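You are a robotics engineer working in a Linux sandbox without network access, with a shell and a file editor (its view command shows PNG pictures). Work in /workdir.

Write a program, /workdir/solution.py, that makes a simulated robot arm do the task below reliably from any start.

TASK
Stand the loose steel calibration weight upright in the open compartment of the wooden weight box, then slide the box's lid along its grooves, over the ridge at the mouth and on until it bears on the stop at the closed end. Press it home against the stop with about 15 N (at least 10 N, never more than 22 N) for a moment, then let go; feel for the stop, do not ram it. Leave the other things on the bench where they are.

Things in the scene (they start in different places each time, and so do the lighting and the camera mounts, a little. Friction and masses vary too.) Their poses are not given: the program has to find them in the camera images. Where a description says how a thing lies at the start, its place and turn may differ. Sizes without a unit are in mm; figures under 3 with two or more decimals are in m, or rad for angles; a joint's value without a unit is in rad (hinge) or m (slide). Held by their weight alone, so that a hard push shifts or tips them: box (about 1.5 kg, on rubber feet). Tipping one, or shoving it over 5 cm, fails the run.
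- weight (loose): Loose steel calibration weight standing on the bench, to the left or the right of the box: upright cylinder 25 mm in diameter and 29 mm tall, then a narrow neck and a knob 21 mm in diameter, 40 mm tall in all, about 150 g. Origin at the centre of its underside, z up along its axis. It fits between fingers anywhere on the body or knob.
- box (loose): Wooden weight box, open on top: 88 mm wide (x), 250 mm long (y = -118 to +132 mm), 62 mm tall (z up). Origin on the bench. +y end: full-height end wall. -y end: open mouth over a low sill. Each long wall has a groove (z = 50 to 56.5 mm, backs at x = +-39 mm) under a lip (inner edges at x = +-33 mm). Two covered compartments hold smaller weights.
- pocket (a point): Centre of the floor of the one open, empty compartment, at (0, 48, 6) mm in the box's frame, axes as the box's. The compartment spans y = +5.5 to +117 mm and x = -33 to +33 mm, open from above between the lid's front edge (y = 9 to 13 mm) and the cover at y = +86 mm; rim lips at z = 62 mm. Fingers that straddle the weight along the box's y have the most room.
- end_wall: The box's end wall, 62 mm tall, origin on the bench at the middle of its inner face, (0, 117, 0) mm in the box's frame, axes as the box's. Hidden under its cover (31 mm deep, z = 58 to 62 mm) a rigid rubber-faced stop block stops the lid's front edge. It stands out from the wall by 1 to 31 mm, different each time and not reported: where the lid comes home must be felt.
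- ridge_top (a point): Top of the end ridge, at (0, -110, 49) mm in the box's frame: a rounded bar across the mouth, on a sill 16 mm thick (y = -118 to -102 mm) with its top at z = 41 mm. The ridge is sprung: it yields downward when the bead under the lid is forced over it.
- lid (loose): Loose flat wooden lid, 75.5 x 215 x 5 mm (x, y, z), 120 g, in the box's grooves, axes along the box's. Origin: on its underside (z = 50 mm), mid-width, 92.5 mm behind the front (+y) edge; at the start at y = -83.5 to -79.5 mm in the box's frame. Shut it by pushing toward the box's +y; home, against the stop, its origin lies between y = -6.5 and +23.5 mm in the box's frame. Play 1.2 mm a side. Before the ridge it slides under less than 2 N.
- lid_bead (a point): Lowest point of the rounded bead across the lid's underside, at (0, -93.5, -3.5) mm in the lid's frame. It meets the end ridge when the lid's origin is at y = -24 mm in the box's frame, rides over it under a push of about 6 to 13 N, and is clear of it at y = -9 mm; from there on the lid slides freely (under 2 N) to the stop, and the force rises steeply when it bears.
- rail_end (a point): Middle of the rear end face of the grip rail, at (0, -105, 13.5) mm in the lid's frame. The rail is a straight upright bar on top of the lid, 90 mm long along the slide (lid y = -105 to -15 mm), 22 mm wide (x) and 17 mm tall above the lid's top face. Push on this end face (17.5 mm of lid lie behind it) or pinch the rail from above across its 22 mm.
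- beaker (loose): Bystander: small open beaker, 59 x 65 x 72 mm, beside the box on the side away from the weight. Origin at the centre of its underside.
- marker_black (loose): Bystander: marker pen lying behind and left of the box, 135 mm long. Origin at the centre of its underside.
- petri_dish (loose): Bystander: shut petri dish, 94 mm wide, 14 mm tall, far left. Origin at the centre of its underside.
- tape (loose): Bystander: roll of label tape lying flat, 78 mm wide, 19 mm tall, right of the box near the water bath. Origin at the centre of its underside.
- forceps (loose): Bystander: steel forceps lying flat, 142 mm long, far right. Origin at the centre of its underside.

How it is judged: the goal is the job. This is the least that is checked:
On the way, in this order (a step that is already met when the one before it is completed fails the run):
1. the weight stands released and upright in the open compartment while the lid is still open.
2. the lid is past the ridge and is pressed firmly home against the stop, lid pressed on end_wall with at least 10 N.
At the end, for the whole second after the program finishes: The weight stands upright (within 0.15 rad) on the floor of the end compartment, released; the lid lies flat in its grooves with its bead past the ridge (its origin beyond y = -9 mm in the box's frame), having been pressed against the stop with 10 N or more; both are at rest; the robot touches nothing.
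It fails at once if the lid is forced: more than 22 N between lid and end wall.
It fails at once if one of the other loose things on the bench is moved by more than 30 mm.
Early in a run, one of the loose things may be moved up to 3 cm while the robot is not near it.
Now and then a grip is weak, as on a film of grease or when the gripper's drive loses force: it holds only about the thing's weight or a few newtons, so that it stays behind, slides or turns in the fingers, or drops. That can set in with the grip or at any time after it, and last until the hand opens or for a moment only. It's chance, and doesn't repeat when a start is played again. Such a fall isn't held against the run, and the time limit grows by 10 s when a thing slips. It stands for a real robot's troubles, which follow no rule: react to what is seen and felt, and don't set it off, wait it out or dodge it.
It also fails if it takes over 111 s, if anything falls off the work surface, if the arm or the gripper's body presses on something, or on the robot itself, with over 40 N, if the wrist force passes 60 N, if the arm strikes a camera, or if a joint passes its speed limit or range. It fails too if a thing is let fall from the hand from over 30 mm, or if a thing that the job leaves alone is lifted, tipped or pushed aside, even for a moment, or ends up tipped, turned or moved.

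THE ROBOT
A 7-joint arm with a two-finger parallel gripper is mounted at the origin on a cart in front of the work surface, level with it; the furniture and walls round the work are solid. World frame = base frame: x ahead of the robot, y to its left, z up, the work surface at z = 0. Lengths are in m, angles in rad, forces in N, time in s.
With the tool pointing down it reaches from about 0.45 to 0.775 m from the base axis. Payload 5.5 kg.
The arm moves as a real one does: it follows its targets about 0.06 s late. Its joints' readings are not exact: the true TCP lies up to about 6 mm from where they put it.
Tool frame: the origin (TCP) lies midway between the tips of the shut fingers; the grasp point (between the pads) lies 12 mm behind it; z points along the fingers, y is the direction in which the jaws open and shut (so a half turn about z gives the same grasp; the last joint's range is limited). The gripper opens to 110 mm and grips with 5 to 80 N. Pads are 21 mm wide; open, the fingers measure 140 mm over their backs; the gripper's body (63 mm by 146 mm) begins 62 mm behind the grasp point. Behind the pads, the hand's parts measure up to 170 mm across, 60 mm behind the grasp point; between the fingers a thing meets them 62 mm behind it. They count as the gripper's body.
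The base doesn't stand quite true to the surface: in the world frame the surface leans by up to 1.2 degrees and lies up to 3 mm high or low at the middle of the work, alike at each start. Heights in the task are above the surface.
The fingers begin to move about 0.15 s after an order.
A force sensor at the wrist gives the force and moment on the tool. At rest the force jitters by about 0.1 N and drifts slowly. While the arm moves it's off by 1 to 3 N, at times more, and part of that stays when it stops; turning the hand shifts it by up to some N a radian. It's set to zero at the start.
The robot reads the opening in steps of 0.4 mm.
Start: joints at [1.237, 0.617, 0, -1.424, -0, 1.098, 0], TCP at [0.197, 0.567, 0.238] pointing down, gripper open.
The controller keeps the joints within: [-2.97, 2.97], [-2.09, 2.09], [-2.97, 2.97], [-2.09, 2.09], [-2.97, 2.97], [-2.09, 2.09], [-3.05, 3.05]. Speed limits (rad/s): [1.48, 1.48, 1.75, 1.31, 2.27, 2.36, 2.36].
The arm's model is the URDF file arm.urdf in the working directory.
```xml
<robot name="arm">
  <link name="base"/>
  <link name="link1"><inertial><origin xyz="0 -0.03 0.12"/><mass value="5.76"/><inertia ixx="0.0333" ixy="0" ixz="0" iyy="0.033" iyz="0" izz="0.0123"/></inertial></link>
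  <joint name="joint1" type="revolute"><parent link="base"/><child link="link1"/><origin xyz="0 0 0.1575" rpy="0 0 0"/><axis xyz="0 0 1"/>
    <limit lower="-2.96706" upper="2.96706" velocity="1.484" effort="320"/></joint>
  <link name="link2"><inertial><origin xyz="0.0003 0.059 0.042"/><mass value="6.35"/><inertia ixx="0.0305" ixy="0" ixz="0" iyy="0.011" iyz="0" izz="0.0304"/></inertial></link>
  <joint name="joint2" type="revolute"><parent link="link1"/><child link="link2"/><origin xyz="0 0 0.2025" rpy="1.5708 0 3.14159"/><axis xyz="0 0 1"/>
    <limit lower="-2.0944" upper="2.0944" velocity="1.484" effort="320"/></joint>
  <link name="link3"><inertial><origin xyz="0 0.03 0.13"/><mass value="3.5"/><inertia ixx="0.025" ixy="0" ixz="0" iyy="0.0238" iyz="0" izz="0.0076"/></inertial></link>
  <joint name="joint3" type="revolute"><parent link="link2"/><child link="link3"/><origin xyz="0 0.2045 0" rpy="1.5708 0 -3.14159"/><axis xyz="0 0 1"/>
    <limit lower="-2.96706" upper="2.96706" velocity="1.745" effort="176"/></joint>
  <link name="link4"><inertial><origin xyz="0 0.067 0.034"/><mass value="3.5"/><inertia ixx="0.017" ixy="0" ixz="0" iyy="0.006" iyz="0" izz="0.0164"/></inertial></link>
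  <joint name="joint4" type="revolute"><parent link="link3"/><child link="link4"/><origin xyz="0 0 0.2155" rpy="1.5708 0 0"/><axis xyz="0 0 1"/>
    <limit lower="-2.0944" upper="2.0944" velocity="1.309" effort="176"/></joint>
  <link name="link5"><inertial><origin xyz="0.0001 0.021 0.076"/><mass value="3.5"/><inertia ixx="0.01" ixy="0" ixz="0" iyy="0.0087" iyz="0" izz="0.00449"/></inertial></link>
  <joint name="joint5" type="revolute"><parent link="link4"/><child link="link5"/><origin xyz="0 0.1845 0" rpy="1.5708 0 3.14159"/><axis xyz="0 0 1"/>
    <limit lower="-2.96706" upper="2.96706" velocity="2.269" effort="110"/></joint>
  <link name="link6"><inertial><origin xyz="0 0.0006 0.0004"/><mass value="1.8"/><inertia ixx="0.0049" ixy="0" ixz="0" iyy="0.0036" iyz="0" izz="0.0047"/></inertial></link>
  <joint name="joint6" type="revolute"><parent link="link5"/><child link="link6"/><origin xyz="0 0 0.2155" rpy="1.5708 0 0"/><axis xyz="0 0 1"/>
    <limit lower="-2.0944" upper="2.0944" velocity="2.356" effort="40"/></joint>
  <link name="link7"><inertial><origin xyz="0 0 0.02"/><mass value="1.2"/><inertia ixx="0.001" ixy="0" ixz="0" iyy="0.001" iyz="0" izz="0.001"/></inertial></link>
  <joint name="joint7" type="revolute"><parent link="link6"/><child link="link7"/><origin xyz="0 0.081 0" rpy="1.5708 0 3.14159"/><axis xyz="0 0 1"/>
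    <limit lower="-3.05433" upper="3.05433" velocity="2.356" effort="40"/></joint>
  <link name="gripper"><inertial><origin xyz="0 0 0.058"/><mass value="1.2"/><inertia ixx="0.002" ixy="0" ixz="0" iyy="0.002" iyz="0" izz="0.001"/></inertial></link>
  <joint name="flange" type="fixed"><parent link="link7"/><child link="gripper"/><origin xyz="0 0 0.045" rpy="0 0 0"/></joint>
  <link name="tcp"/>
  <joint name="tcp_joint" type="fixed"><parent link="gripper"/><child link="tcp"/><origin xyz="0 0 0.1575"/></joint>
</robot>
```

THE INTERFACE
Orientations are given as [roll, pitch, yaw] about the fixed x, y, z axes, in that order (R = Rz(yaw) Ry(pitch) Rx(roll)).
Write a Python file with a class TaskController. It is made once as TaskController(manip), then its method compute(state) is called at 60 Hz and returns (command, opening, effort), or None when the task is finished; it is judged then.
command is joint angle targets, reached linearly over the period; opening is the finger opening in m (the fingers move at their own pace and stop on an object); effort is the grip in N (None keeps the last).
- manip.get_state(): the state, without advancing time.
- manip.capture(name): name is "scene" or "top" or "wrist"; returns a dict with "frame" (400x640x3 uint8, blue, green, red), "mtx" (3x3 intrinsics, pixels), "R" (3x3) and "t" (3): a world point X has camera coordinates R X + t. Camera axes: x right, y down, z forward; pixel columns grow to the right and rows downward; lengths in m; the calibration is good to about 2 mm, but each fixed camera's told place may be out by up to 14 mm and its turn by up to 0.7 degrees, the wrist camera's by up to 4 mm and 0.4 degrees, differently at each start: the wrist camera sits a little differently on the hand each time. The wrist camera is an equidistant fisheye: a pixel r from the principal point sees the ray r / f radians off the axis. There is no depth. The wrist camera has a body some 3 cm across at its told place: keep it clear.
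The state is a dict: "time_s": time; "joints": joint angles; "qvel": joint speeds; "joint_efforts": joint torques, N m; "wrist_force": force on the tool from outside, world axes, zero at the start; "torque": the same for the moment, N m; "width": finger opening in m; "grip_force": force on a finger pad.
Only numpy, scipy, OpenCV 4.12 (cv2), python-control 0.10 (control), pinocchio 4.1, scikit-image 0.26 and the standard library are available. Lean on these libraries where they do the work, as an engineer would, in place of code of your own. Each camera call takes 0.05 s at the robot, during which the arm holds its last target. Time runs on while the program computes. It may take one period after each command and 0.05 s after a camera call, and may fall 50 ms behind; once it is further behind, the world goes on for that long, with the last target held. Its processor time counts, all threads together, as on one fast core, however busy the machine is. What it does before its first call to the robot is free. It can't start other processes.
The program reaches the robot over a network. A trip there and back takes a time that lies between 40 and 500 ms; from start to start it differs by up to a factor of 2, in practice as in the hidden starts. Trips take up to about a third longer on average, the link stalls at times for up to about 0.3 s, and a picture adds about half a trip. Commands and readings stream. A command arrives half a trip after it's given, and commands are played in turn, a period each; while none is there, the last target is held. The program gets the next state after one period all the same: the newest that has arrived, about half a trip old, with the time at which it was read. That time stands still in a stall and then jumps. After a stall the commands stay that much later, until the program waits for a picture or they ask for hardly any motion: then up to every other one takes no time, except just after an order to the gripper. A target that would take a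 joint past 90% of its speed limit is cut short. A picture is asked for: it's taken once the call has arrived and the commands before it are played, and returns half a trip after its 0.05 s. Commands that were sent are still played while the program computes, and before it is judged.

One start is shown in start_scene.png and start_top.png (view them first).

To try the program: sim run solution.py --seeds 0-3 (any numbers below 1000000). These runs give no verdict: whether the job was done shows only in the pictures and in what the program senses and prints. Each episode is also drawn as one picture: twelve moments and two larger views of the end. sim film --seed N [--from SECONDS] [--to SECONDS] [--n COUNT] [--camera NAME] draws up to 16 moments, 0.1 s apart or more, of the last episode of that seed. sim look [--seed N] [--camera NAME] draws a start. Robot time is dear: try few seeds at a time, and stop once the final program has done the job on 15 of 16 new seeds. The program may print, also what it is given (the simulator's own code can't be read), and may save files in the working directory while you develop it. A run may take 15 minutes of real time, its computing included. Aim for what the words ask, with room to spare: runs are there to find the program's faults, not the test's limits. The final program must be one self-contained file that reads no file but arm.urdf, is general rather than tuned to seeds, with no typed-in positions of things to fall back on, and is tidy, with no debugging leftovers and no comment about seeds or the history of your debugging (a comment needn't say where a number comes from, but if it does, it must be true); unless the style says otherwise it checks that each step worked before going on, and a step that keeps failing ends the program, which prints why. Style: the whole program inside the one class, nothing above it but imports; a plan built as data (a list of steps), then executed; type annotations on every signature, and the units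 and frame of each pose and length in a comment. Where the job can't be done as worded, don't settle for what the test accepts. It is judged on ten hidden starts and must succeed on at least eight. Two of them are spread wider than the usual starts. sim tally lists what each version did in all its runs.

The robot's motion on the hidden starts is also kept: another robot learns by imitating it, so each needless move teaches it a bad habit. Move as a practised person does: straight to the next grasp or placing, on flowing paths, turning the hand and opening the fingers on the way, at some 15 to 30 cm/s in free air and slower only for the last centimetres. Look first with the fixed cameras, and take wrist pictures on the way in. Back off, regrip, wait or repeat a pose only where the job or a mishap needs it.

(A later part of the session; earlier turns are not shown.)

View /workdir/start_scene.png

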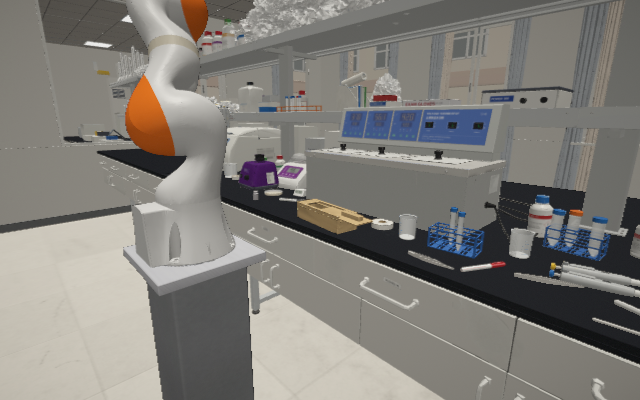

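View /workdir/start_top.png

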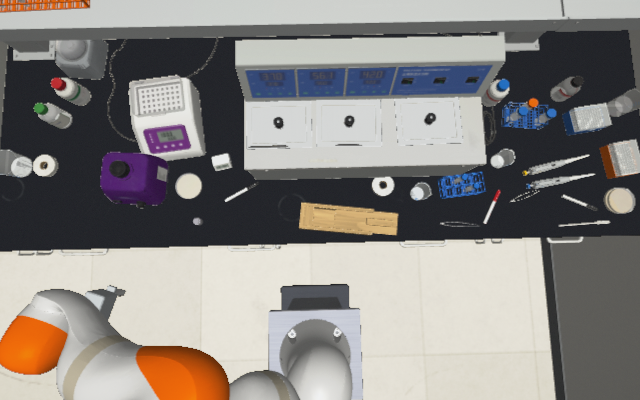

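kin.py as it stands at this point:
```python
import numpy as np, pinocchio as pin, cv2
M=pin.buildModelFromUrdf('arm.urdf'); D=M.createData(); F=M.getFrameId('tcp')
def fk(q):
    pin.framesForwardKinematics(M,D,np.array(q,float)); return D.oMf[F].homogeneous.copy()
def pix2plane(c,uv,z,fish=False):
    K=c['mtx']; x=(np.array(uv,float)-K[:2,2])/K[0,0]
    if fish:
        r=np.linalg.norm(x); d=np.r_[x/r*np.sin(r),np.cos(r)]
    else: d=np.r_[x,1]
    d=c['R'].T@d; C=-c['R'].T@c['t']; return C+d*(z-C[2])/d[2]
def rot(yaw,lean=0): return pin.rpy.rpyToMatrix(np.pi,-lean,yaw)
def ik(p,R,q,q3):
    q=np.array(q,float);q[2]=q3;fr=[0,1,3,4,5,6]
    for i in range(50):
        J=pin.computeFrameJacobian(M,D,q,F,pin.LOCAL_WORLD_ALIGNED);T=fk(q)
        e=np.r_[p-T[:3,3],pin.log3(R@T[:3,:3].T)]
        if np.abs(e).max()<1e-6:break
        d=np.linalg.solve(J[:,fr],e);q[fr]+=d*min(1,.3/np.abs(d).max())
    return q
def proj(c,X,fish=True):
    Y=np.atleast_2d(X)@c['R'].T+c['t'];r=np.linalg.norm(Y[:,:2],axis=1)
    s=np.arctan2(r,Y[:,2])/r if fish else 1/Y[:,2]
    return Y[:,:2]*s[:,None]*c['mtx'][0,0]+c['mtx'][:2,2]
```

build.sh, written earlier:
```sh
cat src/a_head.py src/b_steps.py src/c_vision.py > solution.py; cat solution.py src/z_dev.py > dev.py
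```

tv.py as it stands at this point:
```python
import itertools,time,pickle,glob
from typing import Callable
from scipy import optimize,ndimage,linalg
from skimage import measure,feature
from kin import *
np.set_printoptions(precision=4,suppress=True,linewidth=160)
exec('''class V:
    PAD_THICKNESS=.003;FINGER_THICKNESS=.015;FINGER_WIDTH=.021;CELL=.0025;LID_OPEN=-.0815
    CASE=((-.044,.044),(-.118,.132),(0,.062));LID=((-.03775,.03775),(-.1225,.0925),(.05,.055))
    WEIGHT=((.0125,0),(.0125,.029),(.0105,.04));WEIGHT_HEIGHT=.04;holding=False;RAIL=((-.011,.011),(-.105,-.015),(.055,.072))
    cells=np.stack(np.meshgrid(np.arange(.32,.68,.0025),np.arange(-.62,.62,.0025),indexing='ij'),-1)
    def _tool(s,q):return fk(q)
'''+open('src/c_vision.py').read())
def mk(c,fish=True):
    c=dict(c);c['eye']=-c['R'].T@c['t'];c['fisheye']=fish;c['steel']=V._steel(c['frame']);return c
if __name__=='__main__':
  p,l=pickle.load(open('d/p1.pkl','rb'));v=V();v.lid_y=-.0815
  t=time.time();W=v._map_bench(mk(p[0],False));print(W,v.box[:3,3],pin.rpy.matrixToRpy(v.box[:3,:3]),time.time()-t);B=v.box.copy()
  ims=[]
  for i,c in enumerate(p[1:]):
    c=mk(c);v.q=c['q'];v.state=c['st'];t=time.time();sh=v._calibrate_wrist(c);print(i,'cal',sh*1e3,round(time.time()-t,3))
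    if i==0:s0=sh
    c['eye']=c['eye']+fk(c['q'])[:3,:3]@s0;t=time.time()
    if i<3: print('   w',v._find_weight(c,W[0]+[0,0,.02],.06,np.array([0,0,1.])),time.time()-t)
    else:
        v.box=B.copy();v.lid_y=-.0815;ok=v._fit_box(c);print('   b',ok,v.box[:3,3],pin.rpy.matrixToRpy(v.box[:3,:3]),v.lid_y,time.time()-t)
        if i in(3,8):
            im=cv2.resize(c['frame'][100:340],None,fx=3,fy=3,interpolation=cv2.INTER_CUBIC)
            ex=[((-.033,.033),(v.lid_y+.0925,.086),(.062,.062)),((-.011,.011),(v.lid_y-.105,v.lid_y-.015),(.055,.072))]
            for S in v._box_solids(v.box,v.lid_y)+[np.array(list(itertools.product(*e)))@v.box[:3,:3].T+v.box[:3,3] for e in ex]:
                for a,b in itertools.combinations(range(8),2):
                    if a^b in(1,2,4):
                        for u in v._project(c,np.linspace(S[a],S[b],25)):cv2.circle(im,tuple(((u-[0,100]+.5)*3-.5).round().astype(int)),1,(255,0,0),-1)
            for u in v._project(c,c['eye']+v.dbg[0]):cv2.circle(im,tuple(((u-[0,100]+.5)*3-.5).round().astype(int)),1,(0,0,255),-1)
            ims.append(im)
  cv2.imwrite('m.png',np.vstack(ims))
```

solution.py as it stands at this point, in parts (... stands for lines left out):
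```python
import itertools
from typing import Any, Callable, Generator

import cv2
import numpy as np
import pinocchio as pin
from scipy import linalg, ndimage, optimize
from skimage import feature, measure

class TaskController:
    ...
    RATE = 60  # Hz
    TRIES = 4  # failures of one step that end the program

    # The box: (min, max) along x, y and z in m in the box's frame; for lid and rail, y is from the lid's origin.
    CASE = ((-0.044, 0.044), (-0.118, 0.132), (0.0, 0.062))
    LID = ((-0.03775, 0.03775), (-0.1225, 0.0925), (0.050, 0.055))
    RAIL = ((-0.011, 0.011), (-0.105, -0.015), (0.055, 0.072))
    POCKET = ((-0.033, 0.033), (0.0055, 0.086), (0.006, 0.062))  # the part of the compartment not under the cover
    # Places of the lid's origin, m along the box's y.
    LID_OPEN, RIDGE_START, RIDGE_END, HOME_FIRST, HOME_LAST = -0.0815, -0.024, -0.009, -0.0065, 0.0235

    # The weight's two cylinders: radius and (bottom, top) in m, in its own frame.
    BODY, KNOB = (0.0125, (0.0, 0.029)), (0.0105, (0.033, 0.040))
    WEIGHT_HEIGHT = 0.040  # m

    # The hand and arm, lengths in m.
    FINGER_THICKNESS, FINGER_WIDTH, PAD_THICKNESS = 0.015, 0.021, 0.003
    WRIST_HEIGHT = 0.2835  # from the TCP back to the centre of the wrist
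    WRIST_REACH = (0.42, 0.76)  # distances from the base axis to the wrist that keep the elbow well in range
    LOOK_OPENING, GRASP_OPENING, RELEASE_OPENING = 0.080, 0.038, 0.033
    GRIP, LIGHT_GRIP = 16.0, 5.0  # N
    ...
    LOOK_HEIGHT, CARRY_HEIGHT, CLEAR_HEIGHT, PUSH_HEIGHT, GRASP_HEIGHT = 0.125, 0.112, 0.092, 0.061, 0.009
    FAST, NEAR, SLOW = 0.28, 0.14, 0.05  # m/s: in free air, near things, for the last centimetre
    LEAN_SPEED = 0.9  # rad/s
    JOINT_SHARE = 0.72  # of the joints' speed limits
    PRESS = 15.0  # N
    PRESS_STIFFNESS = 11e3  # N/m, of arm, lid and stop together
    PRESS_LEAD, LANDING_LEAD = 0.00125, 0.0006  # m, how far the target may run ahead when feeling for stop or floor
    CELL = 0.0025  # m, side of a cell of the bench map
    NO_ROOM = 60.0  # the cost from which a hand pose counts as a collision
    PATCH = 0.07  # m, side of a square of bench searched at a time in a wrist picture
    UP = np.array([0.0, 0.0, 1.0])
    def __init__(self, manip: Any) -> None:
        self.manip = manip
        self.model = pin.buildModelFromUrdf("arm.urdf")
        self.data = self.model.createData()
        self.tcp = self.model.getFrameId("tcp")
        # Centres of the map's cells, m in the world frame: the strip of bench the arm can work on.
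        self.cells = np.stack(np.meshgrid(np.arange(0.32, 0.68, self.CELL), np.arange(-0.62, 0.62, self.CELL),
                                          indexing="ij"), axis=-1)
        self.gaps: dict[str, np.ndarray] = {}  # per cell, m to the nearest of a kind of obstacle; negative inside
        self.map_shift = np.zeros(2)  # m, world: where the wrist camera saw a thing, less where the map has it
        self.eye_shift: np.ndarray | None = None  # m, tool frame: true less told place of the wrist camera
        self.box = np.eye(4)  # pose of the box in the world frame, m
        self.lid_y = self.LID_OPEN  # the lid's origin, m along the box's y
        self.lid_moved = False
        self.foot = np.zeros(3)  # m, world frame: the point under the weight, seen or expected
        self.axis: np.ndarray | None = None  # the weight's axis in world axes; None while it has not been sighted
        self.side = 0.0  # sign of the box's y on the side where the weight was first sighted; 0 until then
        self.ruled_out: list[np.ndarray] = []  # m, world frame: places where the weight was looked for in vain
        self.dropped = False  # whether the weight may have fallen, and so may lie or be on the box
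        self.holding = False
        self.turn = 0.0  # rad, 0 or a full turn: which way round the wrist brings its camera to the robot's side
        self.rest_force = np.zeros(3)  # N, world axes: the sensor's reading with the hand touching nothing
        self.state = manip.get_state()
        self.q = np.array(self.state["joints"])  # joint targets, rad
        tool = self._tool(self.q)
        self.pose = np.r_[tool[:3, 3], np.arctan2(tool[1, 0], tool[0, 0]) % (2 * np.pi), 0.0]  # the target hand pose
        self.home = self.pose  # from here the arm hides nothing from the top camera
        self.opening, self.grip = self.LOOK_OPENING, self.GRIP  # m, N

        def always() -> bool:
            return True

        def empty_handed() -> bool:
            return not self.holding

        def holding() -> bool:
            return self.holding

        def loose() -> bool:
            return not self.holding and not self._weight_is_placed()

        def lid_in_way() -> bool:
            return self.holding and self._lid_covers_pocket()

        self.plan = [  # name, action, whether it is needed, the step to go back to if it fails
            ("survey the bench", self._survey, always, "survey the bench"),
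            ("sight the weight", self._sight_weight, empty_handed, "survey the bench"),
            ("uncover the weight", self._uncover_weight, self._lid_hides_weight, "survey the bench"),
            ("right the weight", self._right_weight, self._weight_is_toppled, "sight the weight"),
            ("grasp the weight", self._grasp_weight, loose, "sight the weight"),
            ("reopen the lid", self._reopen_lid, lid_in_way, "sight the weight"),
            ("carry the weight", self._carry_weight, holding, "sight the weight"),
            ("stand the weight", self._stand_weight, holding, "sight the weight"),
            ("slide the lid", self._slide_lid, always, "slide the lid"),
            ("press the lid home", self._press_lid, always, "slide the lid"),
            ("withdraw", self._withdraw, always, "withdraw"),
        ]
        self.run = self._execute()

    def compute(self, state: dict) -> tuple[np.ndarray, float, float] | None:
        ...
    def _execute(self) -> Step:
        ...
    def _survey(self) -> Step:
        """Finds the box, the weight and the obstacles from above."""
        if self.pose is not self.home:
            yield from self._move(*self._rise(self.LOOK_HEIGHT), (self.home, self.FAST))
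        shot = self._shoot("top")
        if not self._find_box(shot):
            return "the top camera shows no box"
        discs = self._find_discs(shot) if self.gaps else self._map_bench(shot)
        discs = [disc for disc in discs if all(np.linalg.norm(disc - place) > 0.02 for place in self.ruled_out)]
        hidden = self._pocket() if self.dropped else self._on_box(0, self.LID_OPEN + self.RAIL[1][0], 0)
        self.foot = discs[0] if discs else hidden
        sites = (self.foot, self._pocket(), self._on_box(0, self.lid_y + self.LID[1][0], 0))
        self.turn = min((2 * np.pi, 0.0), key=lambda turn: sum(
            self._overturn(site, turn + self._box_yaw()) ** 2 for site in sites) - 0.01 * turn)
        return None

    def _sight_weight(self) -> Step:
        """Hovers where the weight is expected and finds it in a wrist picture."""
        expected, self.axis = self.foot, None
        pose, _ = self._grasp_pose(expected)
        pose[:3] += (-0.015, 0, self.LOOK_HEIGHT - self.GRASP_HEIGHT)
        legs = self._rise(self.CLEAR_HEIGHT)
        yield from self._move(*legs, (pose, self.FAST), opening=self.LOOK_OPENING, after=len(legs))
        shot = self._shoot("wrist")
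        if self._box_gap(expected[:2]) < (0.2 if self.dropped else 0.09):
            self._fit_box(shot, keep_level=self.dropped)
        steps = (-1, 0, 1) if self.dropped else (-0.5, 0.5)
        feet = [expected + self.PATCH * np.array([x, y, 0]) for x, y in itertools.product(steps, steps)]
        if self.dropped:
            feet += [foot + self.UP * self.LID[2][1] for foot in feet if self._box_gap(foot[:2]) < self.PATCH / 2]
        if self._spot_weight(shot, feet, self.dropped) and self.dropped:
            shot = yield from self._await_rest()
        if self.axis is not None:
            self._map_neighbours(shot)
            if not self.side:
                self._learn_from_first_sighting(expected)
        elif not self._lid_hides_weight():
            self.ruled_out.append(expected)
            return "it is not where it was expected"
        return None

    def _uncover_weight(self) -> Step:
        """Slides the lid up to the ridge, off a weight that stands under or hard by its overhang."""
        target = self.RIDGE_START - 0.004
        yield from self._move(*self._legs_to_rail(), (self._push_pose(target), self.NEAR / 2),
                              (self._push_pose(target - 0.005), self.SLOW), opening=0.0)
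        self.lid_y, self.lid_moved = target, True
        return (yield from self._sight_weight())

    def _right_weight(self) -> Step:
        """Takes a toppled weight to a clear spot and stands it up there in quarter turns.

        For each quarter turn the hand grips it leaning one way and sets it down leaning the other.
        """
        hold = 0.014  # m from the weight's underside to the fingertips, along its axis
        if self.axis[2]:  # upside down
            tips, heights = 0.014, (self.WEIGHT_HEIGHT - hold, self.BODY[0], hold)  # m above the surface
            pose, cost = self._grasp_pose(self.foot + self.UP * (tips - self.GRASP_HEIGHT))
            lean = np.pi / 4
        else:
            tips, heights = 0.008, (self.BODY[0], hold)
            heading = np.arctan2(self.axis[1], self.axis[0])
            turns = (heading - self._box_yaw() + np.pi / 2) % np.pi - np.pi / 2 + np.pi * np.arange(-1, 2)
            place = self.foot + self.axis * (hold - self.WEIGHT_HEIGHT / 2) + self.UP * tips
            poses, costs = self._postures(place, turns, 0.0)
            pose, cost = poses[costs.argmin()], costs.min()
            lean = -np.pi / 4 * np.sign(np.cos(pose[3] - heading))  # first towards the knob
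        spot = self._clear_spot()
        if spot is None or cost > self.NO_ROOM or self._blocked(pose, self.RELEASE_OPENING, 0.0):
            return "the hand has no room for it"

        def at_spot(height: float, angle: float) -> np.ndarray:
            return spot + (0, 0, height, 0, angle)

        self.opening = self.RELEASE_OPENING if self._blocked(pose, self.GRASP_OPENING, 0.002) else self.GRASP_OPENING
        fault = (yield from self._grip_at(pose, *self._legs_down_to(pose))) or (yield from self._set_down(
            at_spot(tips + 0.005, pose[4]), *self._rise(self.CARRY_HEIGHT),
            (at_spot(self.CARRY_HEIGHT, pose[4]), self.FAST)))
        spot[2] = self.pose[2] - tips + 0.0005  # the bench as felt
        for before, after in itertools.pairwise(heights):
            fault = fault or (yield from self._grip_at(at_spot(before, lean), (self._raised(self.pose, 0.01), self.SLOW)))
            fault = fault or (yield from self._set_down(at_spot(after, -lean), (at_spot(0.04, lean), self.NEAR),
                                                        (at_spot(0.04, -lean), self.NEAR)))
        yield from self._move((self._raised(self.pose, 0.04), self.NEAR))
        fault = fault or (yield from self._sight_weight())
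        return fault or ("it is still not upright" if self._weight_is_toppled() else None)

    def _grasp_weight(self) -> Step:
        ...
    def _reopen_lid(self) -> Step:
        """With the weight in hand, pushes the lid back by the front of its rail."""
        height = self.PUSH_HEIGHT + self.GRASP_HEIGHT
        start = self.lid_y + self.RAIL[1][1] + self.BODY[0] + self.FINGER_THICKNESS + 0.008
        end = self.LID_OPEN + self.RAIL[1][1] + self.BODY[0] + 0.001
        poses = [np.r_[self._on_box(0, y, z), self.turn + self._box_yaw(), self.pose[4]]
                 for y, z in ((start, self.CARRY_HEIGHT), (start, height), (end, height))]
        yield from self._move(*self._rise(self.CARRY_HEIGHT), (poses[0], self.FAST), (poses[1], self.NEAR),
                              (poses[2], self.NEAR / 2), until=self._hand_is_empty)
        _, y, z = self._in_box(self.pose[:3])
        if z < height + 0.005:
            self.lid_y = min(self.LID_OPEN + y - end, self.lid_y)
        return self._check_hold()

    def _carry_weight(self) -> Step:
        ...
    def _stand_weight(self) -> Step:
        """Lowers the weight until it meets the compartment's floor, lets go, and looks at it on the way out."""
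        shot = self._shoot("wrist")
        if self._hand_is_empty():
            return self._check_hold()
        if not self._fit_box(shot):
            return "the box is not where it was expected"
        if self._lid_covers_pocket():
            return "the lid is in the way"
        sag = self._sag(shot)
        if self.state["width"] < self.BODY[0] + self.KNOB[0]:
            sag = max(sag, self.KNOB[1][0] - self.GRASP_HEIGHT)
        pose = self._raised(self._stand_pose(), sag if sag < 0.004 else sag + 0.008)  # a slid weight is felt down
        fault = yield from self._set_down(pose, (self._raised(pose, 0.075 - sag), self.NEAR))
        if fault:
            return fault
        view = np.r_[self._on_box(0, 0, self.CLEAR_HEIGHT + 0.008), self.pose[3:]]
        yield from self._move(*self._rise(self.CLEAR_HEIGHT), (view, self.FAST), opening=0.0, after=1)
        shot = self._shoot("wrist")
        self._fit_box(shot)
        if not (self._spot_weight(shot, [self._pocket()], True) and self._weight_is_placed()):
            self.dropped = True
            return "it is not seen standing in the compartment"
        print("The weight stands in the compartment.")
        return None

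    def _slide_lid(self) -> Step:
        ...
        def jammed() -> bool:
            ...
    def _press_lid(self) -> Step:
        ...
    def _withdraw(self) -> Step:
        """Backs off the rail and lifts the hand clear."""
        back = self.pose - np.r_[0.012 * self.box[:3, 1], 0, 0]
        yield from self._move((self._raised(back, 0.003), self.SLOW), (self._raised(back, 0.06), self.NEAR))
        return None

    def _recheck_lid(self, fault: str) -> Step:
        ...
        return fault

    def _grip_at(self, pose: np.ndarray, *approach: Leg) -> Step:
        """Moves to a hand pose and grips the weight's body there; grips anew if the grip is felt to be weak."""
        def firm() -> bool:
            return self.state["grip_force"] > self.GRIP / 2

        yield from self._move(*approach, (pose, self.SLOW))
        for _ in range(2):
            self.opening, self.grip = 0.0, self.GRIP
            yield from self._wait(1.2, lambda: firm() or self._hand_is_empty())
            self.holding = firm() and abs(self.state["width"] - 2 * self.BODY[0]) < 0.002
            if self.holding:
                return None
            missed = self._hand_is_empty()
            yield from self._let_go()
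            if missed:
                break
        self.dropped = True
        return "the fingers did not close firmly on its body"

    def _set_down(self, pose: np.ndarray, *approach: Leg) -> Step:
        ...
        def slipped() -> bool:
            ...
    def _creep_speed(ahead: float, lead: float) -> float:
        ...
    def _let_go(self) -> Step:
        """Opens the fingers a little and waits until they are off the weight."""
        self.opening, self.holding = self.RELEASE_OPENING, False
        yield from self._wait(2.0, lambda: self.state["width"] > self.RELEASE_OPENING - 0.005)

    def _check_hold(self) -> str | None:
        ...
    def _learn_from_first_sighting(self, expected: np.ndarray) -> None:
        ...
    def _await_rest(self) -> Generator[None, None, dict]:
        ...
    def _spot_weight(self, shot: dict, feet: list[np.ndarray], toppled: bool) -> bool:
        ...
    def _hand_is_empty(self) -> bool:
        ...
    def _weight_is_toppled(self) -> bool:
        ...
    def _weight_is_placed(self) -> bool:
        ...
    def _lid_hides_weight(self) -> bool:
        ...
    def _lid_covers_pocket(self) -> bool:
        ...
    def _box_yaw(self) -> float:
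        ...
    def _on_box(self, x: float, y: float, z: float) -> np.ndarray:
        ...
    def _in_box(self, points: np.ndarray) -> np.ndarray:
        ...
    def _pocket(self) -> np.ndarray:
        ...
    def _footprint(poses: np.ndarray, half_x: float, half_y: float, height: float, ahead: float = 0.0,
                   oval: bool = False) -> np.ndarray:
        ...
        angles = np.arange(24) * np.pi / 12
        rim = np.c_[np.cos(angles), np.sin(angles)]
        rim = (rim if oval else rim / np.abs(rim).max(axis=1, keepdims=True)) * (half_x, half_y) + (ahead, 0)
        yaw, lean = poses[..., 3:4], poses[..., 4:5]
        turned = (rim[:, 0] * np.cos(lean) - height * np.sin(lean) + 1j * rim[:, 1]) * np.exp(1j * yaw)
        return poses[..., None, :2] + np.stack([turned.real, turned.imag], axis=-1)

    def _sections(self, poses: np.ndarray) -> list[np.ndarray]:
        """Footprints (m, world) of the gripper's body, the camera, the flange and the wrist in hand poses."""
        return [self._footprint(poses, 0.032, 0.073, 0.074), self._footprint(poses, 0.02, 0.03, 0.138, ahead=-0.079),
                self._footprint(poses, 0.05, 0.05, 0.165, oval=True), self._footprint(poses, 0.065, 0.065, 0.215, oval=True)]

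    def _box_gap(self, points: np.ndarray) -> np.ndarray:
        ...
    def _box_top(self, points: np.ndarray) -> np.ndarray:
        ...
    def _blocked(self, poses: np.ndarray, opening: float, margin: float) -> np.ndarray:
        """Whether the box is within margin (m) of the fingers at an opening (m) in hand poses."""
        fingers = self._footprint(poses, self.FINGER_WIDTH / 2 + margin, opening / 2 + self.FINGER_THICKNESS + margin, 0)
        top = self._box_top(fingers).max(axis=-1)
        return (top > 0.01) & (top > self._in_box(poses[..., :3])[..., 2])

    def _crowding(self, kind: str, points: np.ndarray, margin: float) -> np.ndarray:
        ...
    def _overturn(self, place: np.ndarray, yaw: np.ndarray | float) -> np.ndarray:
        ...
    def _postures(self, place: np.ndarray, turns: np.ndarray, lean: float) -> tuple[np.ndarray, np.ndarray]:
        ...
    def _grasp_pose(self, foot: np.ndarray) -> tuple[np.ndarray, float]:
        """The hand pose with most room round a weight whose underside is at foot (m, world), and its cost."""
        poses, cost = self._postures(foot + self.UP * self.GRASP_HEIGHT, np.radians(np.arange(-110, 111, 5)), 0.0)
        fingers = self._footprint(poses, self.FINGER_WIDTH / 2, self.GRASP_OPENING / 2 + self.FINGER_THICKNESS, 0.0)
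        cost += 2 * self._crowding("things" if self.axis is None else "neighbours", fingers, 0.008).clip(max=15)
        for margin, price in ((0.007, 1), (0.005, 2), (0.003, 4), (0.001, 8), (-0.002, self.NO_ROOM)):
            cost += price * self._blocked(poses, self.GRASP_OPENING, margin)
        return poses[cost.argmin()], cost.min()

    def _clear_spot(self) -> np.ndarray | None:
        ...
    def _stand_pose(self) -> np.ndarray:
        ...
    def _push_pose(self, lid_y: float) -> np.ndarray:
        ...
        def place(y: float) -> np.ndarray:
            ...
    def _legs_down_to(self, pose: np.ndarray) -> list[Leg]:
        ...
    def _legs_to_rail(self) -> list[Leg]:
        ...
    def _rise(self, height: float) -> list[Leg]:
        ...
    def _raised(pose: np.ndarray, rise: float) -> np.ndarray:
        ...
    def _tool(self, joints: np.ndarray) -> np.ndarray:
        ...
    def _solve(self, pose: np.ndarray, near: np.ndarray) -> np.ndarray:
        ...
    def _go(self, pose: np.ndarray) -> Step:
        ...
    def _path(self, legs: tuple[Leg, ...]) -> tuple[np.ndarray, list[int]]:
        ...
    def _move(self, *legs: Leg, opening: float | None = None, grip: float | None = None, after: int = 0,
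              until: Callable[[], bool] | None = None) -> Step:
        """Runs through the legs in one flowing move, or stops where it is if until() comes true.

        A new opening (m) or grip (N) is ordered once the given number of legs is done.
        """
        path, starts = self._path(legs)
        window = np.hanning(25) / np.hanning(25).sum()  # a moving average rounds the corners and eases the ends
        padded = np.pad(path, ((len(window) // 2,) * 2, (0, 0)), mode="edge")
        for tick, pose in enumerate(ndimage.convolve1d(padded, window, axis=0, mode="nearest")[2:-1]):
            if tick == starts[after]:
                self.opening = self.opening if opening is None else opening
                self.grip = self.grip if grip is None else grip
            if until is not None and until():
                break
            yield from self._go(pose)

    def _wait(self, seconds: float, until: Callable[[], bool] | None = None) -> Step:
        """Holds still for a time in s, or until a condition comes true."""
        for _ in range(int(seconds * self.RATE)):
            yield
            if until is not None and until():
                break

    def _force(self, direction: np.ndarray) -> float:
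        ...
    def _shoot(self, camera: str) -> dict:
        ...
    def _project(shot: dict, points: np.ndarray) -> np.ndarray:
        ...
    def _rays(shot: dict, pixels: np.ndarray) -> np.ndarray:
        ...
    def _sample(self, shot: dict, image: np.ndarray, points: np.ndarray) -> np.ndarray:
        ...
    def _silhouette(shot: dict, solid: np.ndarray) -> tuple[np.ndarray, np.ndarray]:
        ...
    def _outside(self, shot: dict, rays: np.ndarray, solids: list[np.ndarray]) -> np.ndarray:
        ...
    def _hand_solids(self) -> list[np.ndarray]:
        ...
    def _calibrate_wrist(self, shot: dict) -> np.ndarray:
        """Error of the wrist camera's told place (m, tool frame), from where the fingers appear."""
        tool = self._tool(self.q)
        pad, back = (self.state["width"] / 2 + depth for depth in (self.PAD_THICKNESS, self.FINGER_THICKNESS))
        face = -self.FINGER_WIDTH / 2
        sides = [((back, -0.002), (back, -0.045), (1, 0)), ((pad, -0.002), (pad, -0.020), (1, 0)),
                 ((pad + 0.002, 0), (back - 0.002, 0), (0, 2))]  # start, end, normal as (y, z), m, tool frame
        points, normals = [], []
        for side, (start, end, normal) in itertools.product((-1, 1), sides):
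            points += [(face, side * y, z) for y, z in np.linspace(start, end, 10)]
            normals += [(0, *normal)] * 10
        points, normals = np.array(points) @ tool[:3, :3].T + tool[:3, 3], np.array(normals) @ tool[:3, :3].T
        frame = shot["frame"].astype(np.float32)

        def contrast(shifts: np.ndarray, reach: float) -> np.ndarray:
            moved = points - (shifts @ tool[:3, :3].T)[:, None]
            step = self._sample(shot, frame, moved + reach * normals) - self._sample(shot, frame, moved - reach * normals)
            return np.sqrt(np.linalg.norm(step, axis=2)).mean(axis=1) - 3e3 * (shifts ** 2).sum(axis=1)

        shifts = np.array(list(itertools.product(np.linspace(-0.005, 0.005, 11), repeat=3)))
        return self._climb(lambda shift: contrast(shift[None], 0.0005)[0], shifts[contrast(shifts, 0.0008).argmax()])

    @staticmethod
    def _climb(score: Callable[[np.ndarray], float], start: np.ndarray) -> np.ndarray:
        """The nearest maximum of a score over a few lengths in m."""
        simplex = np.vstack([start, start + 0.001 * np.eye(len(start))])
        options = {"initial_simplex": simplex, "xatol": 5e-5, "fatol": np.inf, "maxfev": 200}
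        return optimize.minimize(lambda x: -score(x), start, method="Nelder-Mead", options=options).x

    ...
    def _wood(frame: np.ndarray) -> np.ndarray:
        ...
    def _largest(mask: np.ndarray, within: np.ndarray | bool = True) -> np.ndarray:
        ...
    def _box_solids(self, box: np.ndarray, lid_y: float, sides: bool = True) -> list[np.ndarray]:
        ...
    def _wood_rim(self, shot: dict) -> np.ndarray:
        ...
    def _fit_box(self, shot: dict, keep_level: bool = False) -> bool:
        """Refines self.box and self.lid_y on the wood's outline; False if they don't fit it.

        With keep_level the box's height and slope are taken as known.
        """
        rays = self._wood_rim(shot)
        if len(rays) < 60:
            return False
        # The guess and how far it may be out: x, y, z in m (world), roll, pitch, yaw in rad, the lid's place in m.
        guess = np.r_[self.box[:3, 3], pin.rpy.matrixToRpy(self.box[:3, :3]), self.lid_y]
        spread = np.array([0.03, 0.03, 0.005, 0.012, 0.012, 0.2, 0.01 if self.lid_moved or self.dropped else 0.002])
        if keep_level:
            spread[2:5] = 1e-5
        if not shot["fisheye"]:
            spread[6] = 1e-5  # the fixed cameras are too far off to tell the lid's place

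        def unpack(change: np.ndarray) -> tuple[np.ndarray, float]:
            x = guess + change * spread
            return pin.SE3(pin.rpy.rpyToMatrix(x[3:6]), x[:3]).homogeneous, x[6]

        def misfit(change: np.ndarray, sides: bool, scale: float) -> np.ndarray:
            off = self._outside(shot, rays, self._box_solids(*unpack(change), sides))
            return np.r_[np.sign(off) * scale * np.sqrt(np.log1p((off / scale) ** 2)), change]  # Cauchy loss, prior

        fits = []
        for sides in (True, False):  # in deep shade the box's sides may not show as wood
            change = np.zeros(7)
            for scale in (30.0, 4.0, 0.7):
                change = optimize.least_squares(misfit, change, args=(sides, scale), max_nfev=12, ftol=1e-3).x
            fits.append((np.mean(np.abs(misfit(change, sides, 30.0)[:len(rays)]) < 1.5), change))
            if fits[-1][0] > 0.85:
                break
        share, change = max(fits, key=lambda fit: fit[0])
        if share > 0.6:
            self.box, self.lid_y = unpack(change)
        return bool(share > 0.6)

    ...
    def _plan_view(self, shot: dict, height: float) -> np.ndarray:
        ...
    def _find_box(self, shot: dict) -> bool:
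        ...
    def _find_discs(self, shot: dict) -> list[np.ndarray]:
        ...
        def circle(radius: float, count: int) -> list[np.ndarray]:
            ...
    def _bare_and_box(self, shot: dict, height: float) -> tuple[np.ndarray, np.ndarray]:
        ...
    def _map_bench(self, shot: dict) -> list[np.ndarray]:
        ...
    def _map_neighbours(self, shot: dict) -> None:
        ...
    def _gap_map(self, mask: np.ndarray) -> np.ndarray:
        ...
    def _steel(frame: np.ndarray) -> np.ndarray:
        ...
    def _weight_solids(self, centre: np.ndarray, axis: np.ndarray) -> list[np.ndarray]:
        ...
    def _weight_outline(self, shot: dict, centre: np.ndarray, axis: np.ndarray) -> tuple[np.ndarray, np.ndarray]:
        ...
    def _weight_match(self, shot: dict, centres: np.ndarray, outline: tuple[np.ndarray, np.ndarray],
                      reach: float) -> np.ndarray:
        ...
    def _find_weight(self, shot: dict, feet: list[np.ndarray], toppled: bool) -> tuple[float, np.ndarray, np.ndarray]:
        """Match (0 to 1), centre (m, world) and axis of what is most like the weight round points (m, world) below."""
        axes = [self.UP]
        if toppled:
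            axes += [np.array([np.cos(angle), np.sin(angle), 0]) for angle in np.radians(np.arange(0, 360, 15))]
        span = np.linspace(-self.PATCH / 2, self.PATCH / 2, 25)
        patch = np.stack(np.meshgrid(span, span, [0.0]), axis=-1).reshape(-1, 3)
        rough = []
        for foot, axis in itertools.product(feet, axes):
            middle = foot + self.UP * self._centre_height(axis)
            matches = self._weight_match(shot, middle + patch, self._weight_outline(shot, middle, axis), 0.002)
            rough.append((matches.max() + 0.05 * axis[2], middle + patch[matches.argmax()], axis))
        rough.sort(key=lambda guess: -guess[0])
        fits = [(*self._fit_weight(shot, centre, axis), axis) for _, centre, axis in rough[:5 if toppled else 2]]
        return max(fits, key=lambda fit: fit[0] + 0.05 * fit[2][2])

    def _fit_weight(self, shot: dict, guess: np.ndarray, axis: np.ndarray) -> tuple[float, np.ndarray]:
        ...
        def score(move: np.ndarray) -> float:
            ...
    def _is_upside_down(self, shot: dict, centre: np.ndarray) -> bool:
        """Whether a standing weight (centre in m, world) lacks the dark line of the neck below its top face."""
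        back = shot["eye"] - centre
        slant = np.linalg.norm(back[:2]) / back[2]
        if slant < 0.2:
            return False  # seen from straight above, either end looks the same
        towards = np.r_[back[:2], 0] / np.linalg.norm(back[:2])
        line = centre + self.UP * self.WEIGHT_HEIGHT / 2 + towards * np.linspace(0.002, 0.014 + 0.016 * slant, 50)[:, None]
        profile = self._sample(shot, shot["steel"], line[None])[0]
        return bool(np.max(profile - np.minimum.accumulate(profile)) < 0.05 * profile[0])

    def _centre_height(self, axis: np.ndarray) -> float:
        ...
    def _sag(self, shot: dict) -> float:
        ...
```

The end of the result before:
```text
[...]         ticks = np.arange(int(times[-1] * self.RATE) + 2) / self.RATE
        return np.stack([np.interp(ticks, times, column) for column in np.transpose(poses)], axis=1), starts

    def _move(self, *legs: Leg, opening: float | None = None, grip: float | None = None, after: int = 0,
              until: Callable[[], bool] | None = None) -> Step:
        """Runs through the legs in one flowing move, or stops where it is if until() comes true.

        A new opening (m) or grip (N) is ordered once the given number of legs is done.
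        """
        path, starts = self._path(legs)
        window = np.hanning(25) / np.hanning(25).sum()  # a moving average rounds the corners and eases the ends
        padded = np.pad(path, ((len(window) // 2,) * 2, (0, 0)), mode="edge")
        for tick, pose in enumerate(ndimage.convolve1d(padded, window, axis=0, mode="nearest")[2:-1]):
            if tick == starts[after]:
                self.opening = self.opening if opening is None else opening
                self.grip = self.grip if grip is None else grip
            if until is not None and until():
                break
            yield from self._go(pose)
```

```bash
cd /workdir; python - <<'E'
def sub(a,b):
    global s
    assert a in s,a
    s=s.replace(a,b)
s=open('src/a_head.py').read()
sub("LID_OPEN, RIDGE_START, RIDGE_END, HOME_FIRST, HOME_LAST = -0.0815, -0.024, -0.009, -0.0065, 0.0235","LID_OPEN, RIDGE_START, RIDGE_END, FARTHEST_HOME = -0.0815, -0.024, -0.009, 0.0235")
sub("    UP = np","    UP = np")
sub("where the wrist camera saw a thing, less","where the wrist camera saw the weight, less")
sub("        self.lid_moved = False\n","        self.lid_moved = False  # whether the hand has shifted the lid, which makes lid_y less certain\n")
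open('src/a_head.py','w').write(s)
s=open('src/b_steps.py').read()
s=s.replace("HOME_LAST","FARTHEST_HOME")
sub("if self.pose is not self.home:","if not np.array_equal(self.pose, self.home):")
sub("""            fault = fault or (yield from self._grip_at(at_spot(before, lean), (self._raised(self.pose, 0.01), self.SLOW)))
""","""            clear = (self._raised(self.pose, 0.01), self.SLOW)
            fault = fault or (yield from self._grip_at(at_spot(before, lean), clear))
""")
sub("""                self._footprint(poses, 0.05, 0.05, 0.165, oval=True), self._footprint(poses, 0.065, 0.065, 0.215, oval=True)]""","""                self._footprint(poses, 0.05, 0.05, 0.165, oval=True),
                self._footprint(poses, 0.065, 0.065, 0.215, oval=True)]""")
sub("""        fingers = self._footprint(poses, self.FINGER_WIDTH / 2 + margin, opening / 2 + self.FINGER_THICKNESS + margin, 0)
        top = self._box_top(fingers).max(axis=-1)
""","""        top = self._box_top(self._fingers(poses, opening, margin)).max(axis=-1)
""")
sub("self._footprint(poses, self.FINGER_WIDTH / 2, self.GRASP_OPENING / 2 + self.FINGER_THICKNESS, 0.0)","self._fingers(poses, self.GRASP_OPENING, 0.0)")
sub("    def _sections(",'''    def _fingers(self, poses: np.ndarray, opening: float, margin: float) -> np.ndarray:
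        """Footprint (m, world) of both fingertips at an opening (m), widened by a margin (m)."""
        return self._footprint(poses, self.FINGER_WIDTH / 2 + margin, opening / 2 + self.FINGER_THICKNESS + margin, 0.0)

    def _sections(''')
sub("""(self._raised(back, 0.06), self.NEAR))
        return None
""","""(self._raised(back, 0.06), self.NEAR))
        yield from self._wait(1.0, free)
        return None if free() else "the hand still touches something"
""")
sub('''lifts the hand clear."""
''','''lifts the hand clear."""
        def free() -> bool:
            return bool(np.linalg.norm(self.state["wrist_force"] - self.rest_force) < 5)

''')
sub("        self.lid_y = min(self._in_box(self.pose[:3])[1] + self.FINGER_THICKNESS - self.RAIL[1][0], self.FARTHEST_HOME)\n","        pushed_to = self._in_box(self.pose[:3])[1] + self.FINGER_THICKNESS - self.RAIL[1][0]\n        self.lid_y = np.clip(pushed_to, self.lid_y, self.FARTHEST_HOME)\n")
sub('''            yield from self._wait(1.2, lambda: firm() or self._hand_is_empty())''','''            yield from self._wait(1.2, shut)''')
sub('''        yield from self._move(*approach, (pose, self.SLOW))
''','''        def shut() -> bool:
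            return firm() or self._hand_is_empty()

        yield from self._move(*approach, (pose, self.SLOW))
''')
sub('''        self.opening, self.holding = self.RELEASE_OPENING, False
        yield from self._wait(2.0, lambda: self.state["width"] > self.RELEASE_OPENING - 0.005)''','''        def apart() -> bool:
            return self.state["width"] > self.RELEASE_OPENING - 0.005

        self.opening, self.holding = self.RELEASE_OPENING, False
        yield from self._wait(2.0, apart)''')
sub('''        self.turn = min((2 * np.pi, 0.0), key=lambda turn: sum(
            self._overturn(site, turn + self._box_yaw()) ** 2 for site in sites) - 0.01 * turn)
''','''        short, long = (np.sum(self._overturn(np.array(sites), turn + self._box_yaw()) ** 2) for turn in (2 * np.pi, 0))
        self.turn = 2 * np.pi if short < long + 0.06 else 0.0  # the way round that swings the elbow out least
''')
sub("        height = self.PUSH_HEIGHT + self.GRASP_HEIGHT\n","        # Height, start and end of the TCP's stroke, m in the box's frame.\n        height = self.PUSH_HEIGHT + self.GRASP_HEIGHT\n")
sub("        view = np.r_[self._on_box(0, 0, self.CLEAR_HEIGHT + 0.008), self.pose[3:]]\n","        view = np.r_[self._on_box(0, 0, self.CLEAR_HEIGHT + 0.008), self.pose[3:]]  # a hand pose on the way to the rail\n")
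sub("        target = self.RIDGE_START - 0.004\n","        target = self.RIDGE_START - 0.004  # the lid's origin, m along the box's y\n")
sub("        pose[:3] += (-0.015, 0, self.LOOK_HEIGHT - self.GRASP_HEIGHT)\n","        pose[:3] += (-0.015, 0, self.LOOK_HEIGHT - self.GRASP_HEIGHT)  # m, world: a little short of the apparatus\n")
sub('''        if self.axis[2]:  # upside down
            tips, heights = 0.014, (self.WEIGHT_HEIGHT - hold, self.BODY[0], hold)  # m above the surface
''','''        # Heights of the TCP in m above the surface: tips for carrying, heights before and after each quarter turn.
        if self.axis[2]:  # upside down
            tips, heights = 0.014, (self.WEIGHT_HEIGHT - hold, self.BODY[0], hold)
''')
sub('''        if self.state["width"] < self.BODY[0] + self.KNOB[0]:
''','''        if self.state["width"] < self.BODY[0] + self.KNOB[0]:  # it hangs by its knob
''')
sub("def _wait(self, seconds: float, until: Callable[[], bool] | None = None)","def _wait(self, seconds: float, until: Callable[[], bool])")
sub('''            if until is not None and until():
                break

    def _force''','''            if until():
                break

    def _force''')
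sub('''Holds still for a time in s, or until a condition comes true.''','''Holds still until a condition comes true, for at most a time in s.''')
open('src/b_steps.py','w').write(s)
s=open('src/c_vision.py').read()
sub('''        return self._climb(lambda shift: contrast(shift[None], 0.0005)[0], shifts[contrast(shifts, 0.0008).argmax()])''','''        return self._climb(sharpness, shifts[contrast(shifts, 0.0008).argmax()])''')
sub('''        shifts = np.array(list(''','''        def sharpness(shift: np.ndarray) -> float:
            return contrast(shift[None], 0.0005)[0]

        shifts = np.array(list(''')
sub('''            step = self._sample(shot, frame, moved + reach * normals) - self._sample(shot, frame, moved - reach * normals)
            return np.sqrt(np.linalg.norm(step, axis=2))''','''            one, other = (self._sample(shot, frame, moved + side * normals) for side in (-reach, reach))
            return np.sqrt(np.linalg.norm(one - other, axis=2))''')
sub('''        simplex = np.vstack''','''        def loss(x: np.ndarray) -> float:
            return -score(x)

        simplex = np.vstack''')
sub("lambda x: -score(x)","loss")
sub('''        line = centre + self.UP * self.WEIGHT_HEIGHT / 2 + towards * np.linspace(0.002, 0.014 + 0.016 * slant, 50)[:, None]
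''','''        top = centre + self.UP * self.WEIGHT_HEIGHT / 2
        line = top + towards * np.linspace(0.002, 0.014 + 0.016 * slant, 50)[:, None]  # m, world: down its near side
''')
sub("        rough.sort(key=lambda guess: -guess[0])\n","        rough.sort(key=itemgetter(0), reverse=True)\n")
sub("        return max(fits, key=lambda fit: fit[0] + 0.05 * fit[2][2])\n","        return fits[np.argmax([match + 0.05 * axis[2] for match, _, axis in fits])]  # upright is likelier\n")
sub("max(fits, key=lambda fit: fit[0])","max(fits, key=itemgetter(0))")
open('src/c_vision.py','w').write(s)
s=open('src/a_head.py').read()
sub("import itertools\n","import itertools\nfrom operator import itemgetter\n")
open('src/a_head.py','w').write(s)
E
sh build.sh; awk 'length>120{print FNR": "length}' solution.py; grep -n lambda solution.py; python -m pyflakes solution.py 2>&1 | head; cat > ks.py <<'E'
# synthetic wide layouts: kinematic stress test
import pickle,solution,collections
from kin import *
np.set_printoptions(precision=2,suppress=True,linewidth=170)
d=pickle.load(open('d/p0.pkl','rb'));rng=np.random.default_rng(0)
class Mp:
    def get_state(s):return dict(d['st'])
    def capture(s,n):return d['top']
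c0=solution.TaskController(Mp());list(c0._survey());R=[]
for k in range(250):
    c=solution.TaskController(Mp());c.gaps=dict(c0.gaps,things=c0.gaps['things']*0+1)
    b=rng.uniform([.42,-.16,-.45],[.54,.22,.45]);c.box=pin.SE3(pin.rpy.rpyToMatrix(0,0,b[2]),np.r_[b[:2],0]).homogeneous
    w=np.r_[rng.uniform(.38,.56),rng.choice([-1,1])*rng.uniform(.2,.48),0]
    C=np.vstack(c._box_solids(c.box,c.lid_y))
    if c._box_gap(w[:2])<.04 or C[:,0].max()>.6 or C[:8,0].min()<.37 or (w[0]>.5 and w[1]<-.42):continue
    S=np.array([w,c._pocket(),c._on_box(0,-.2,0)]);a,l=(np.sum(c._overturn(S,t+b[2])**2) for t in(2*np.pi,0));c.turn=2*np.pi*(a<l+.06)
    Q=[c.q];E=[0]
    def run(g):
        for _ in g:Q.append(c.q);E.append(np.linalg.norm(pin.log3(fk(c.q)[:3,:3]@rot(*c.pose[3:]).T)))
    try:
        g,gc=c._grasp_pose(w);run(c._move((g+[-.015,0,.116,0,0],.28)));run(c._move((g,.14)));st=c._stand_pose()
        run(c._move(*c._rise(.112),(c._raised(st,.1),.28)));run(c._move((st,.14)));e1=E[-1];run(c._move(*c._legs_to_rail(),(c._push_pose(.025),.09)))
    except RuntimeError as e:print(b,w,e);continue
    Q=np.array(Q);r=[*b,*w[:2],gc,st[4]-g[4],e1,max(E),(np.abs(np.diff(Q,axis=0))*60/M.velocityLimit).max(),np.abs(Q[:,2]).max(),np.linalg.norm(c.pose[:3]-c._push_pose(.025)[:3])*1e3];R.append(r)
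    if max(E)>.02 or gc>30 or abs(r[6])>.16:print(np.array(r))
print(len(R));print(np.percentile(R,[0,50,95,100],axis=0))
E
python ks.py
```

```text
[ 0.52 -0.16 -0.12  0.39  0.38  0.    0.03  0.    0.02  0.72  0.96  0.  ]
[ 0.49  0.1  -0.33  0.44 -0.45  0.01 -0.    0.    0.03  0.74  0.82  0.  ]
[ 0.48  0.06  0.24  0.55  0.35  0.   -0.    0.    0.02  0.78  0.75  0.  ]
[ 0.47 -0.05  0.42  0.5   0.45  0.   -0.    0.    0.04  0.78  0.74  0.  ]
[ 0.51 -0.03  0.14  0.55  0.39  0.01 -0.    0.    0.07  0.79  0.82  0.  ]
141
[[ 0.42 -0.16 -0.45  0.38 -0.47  0.   -0.03  0.    0.    0.53  0.    0.  ]
 [ 0.48  0.02 -0.01  0.46 -0.22  0.   -0.    0.    0.    0.72  0.68  0.  ]
 [ 0.53  0.2   0.33  0.55  0.46  0.38  0.03  0.    0.02  0.78  0.9   0.  ]
 [ 0.54  0.22  0.44  0.56  0.48  9.04  0.09  0.    0.07  0.79  0.99  0.  ]]
```

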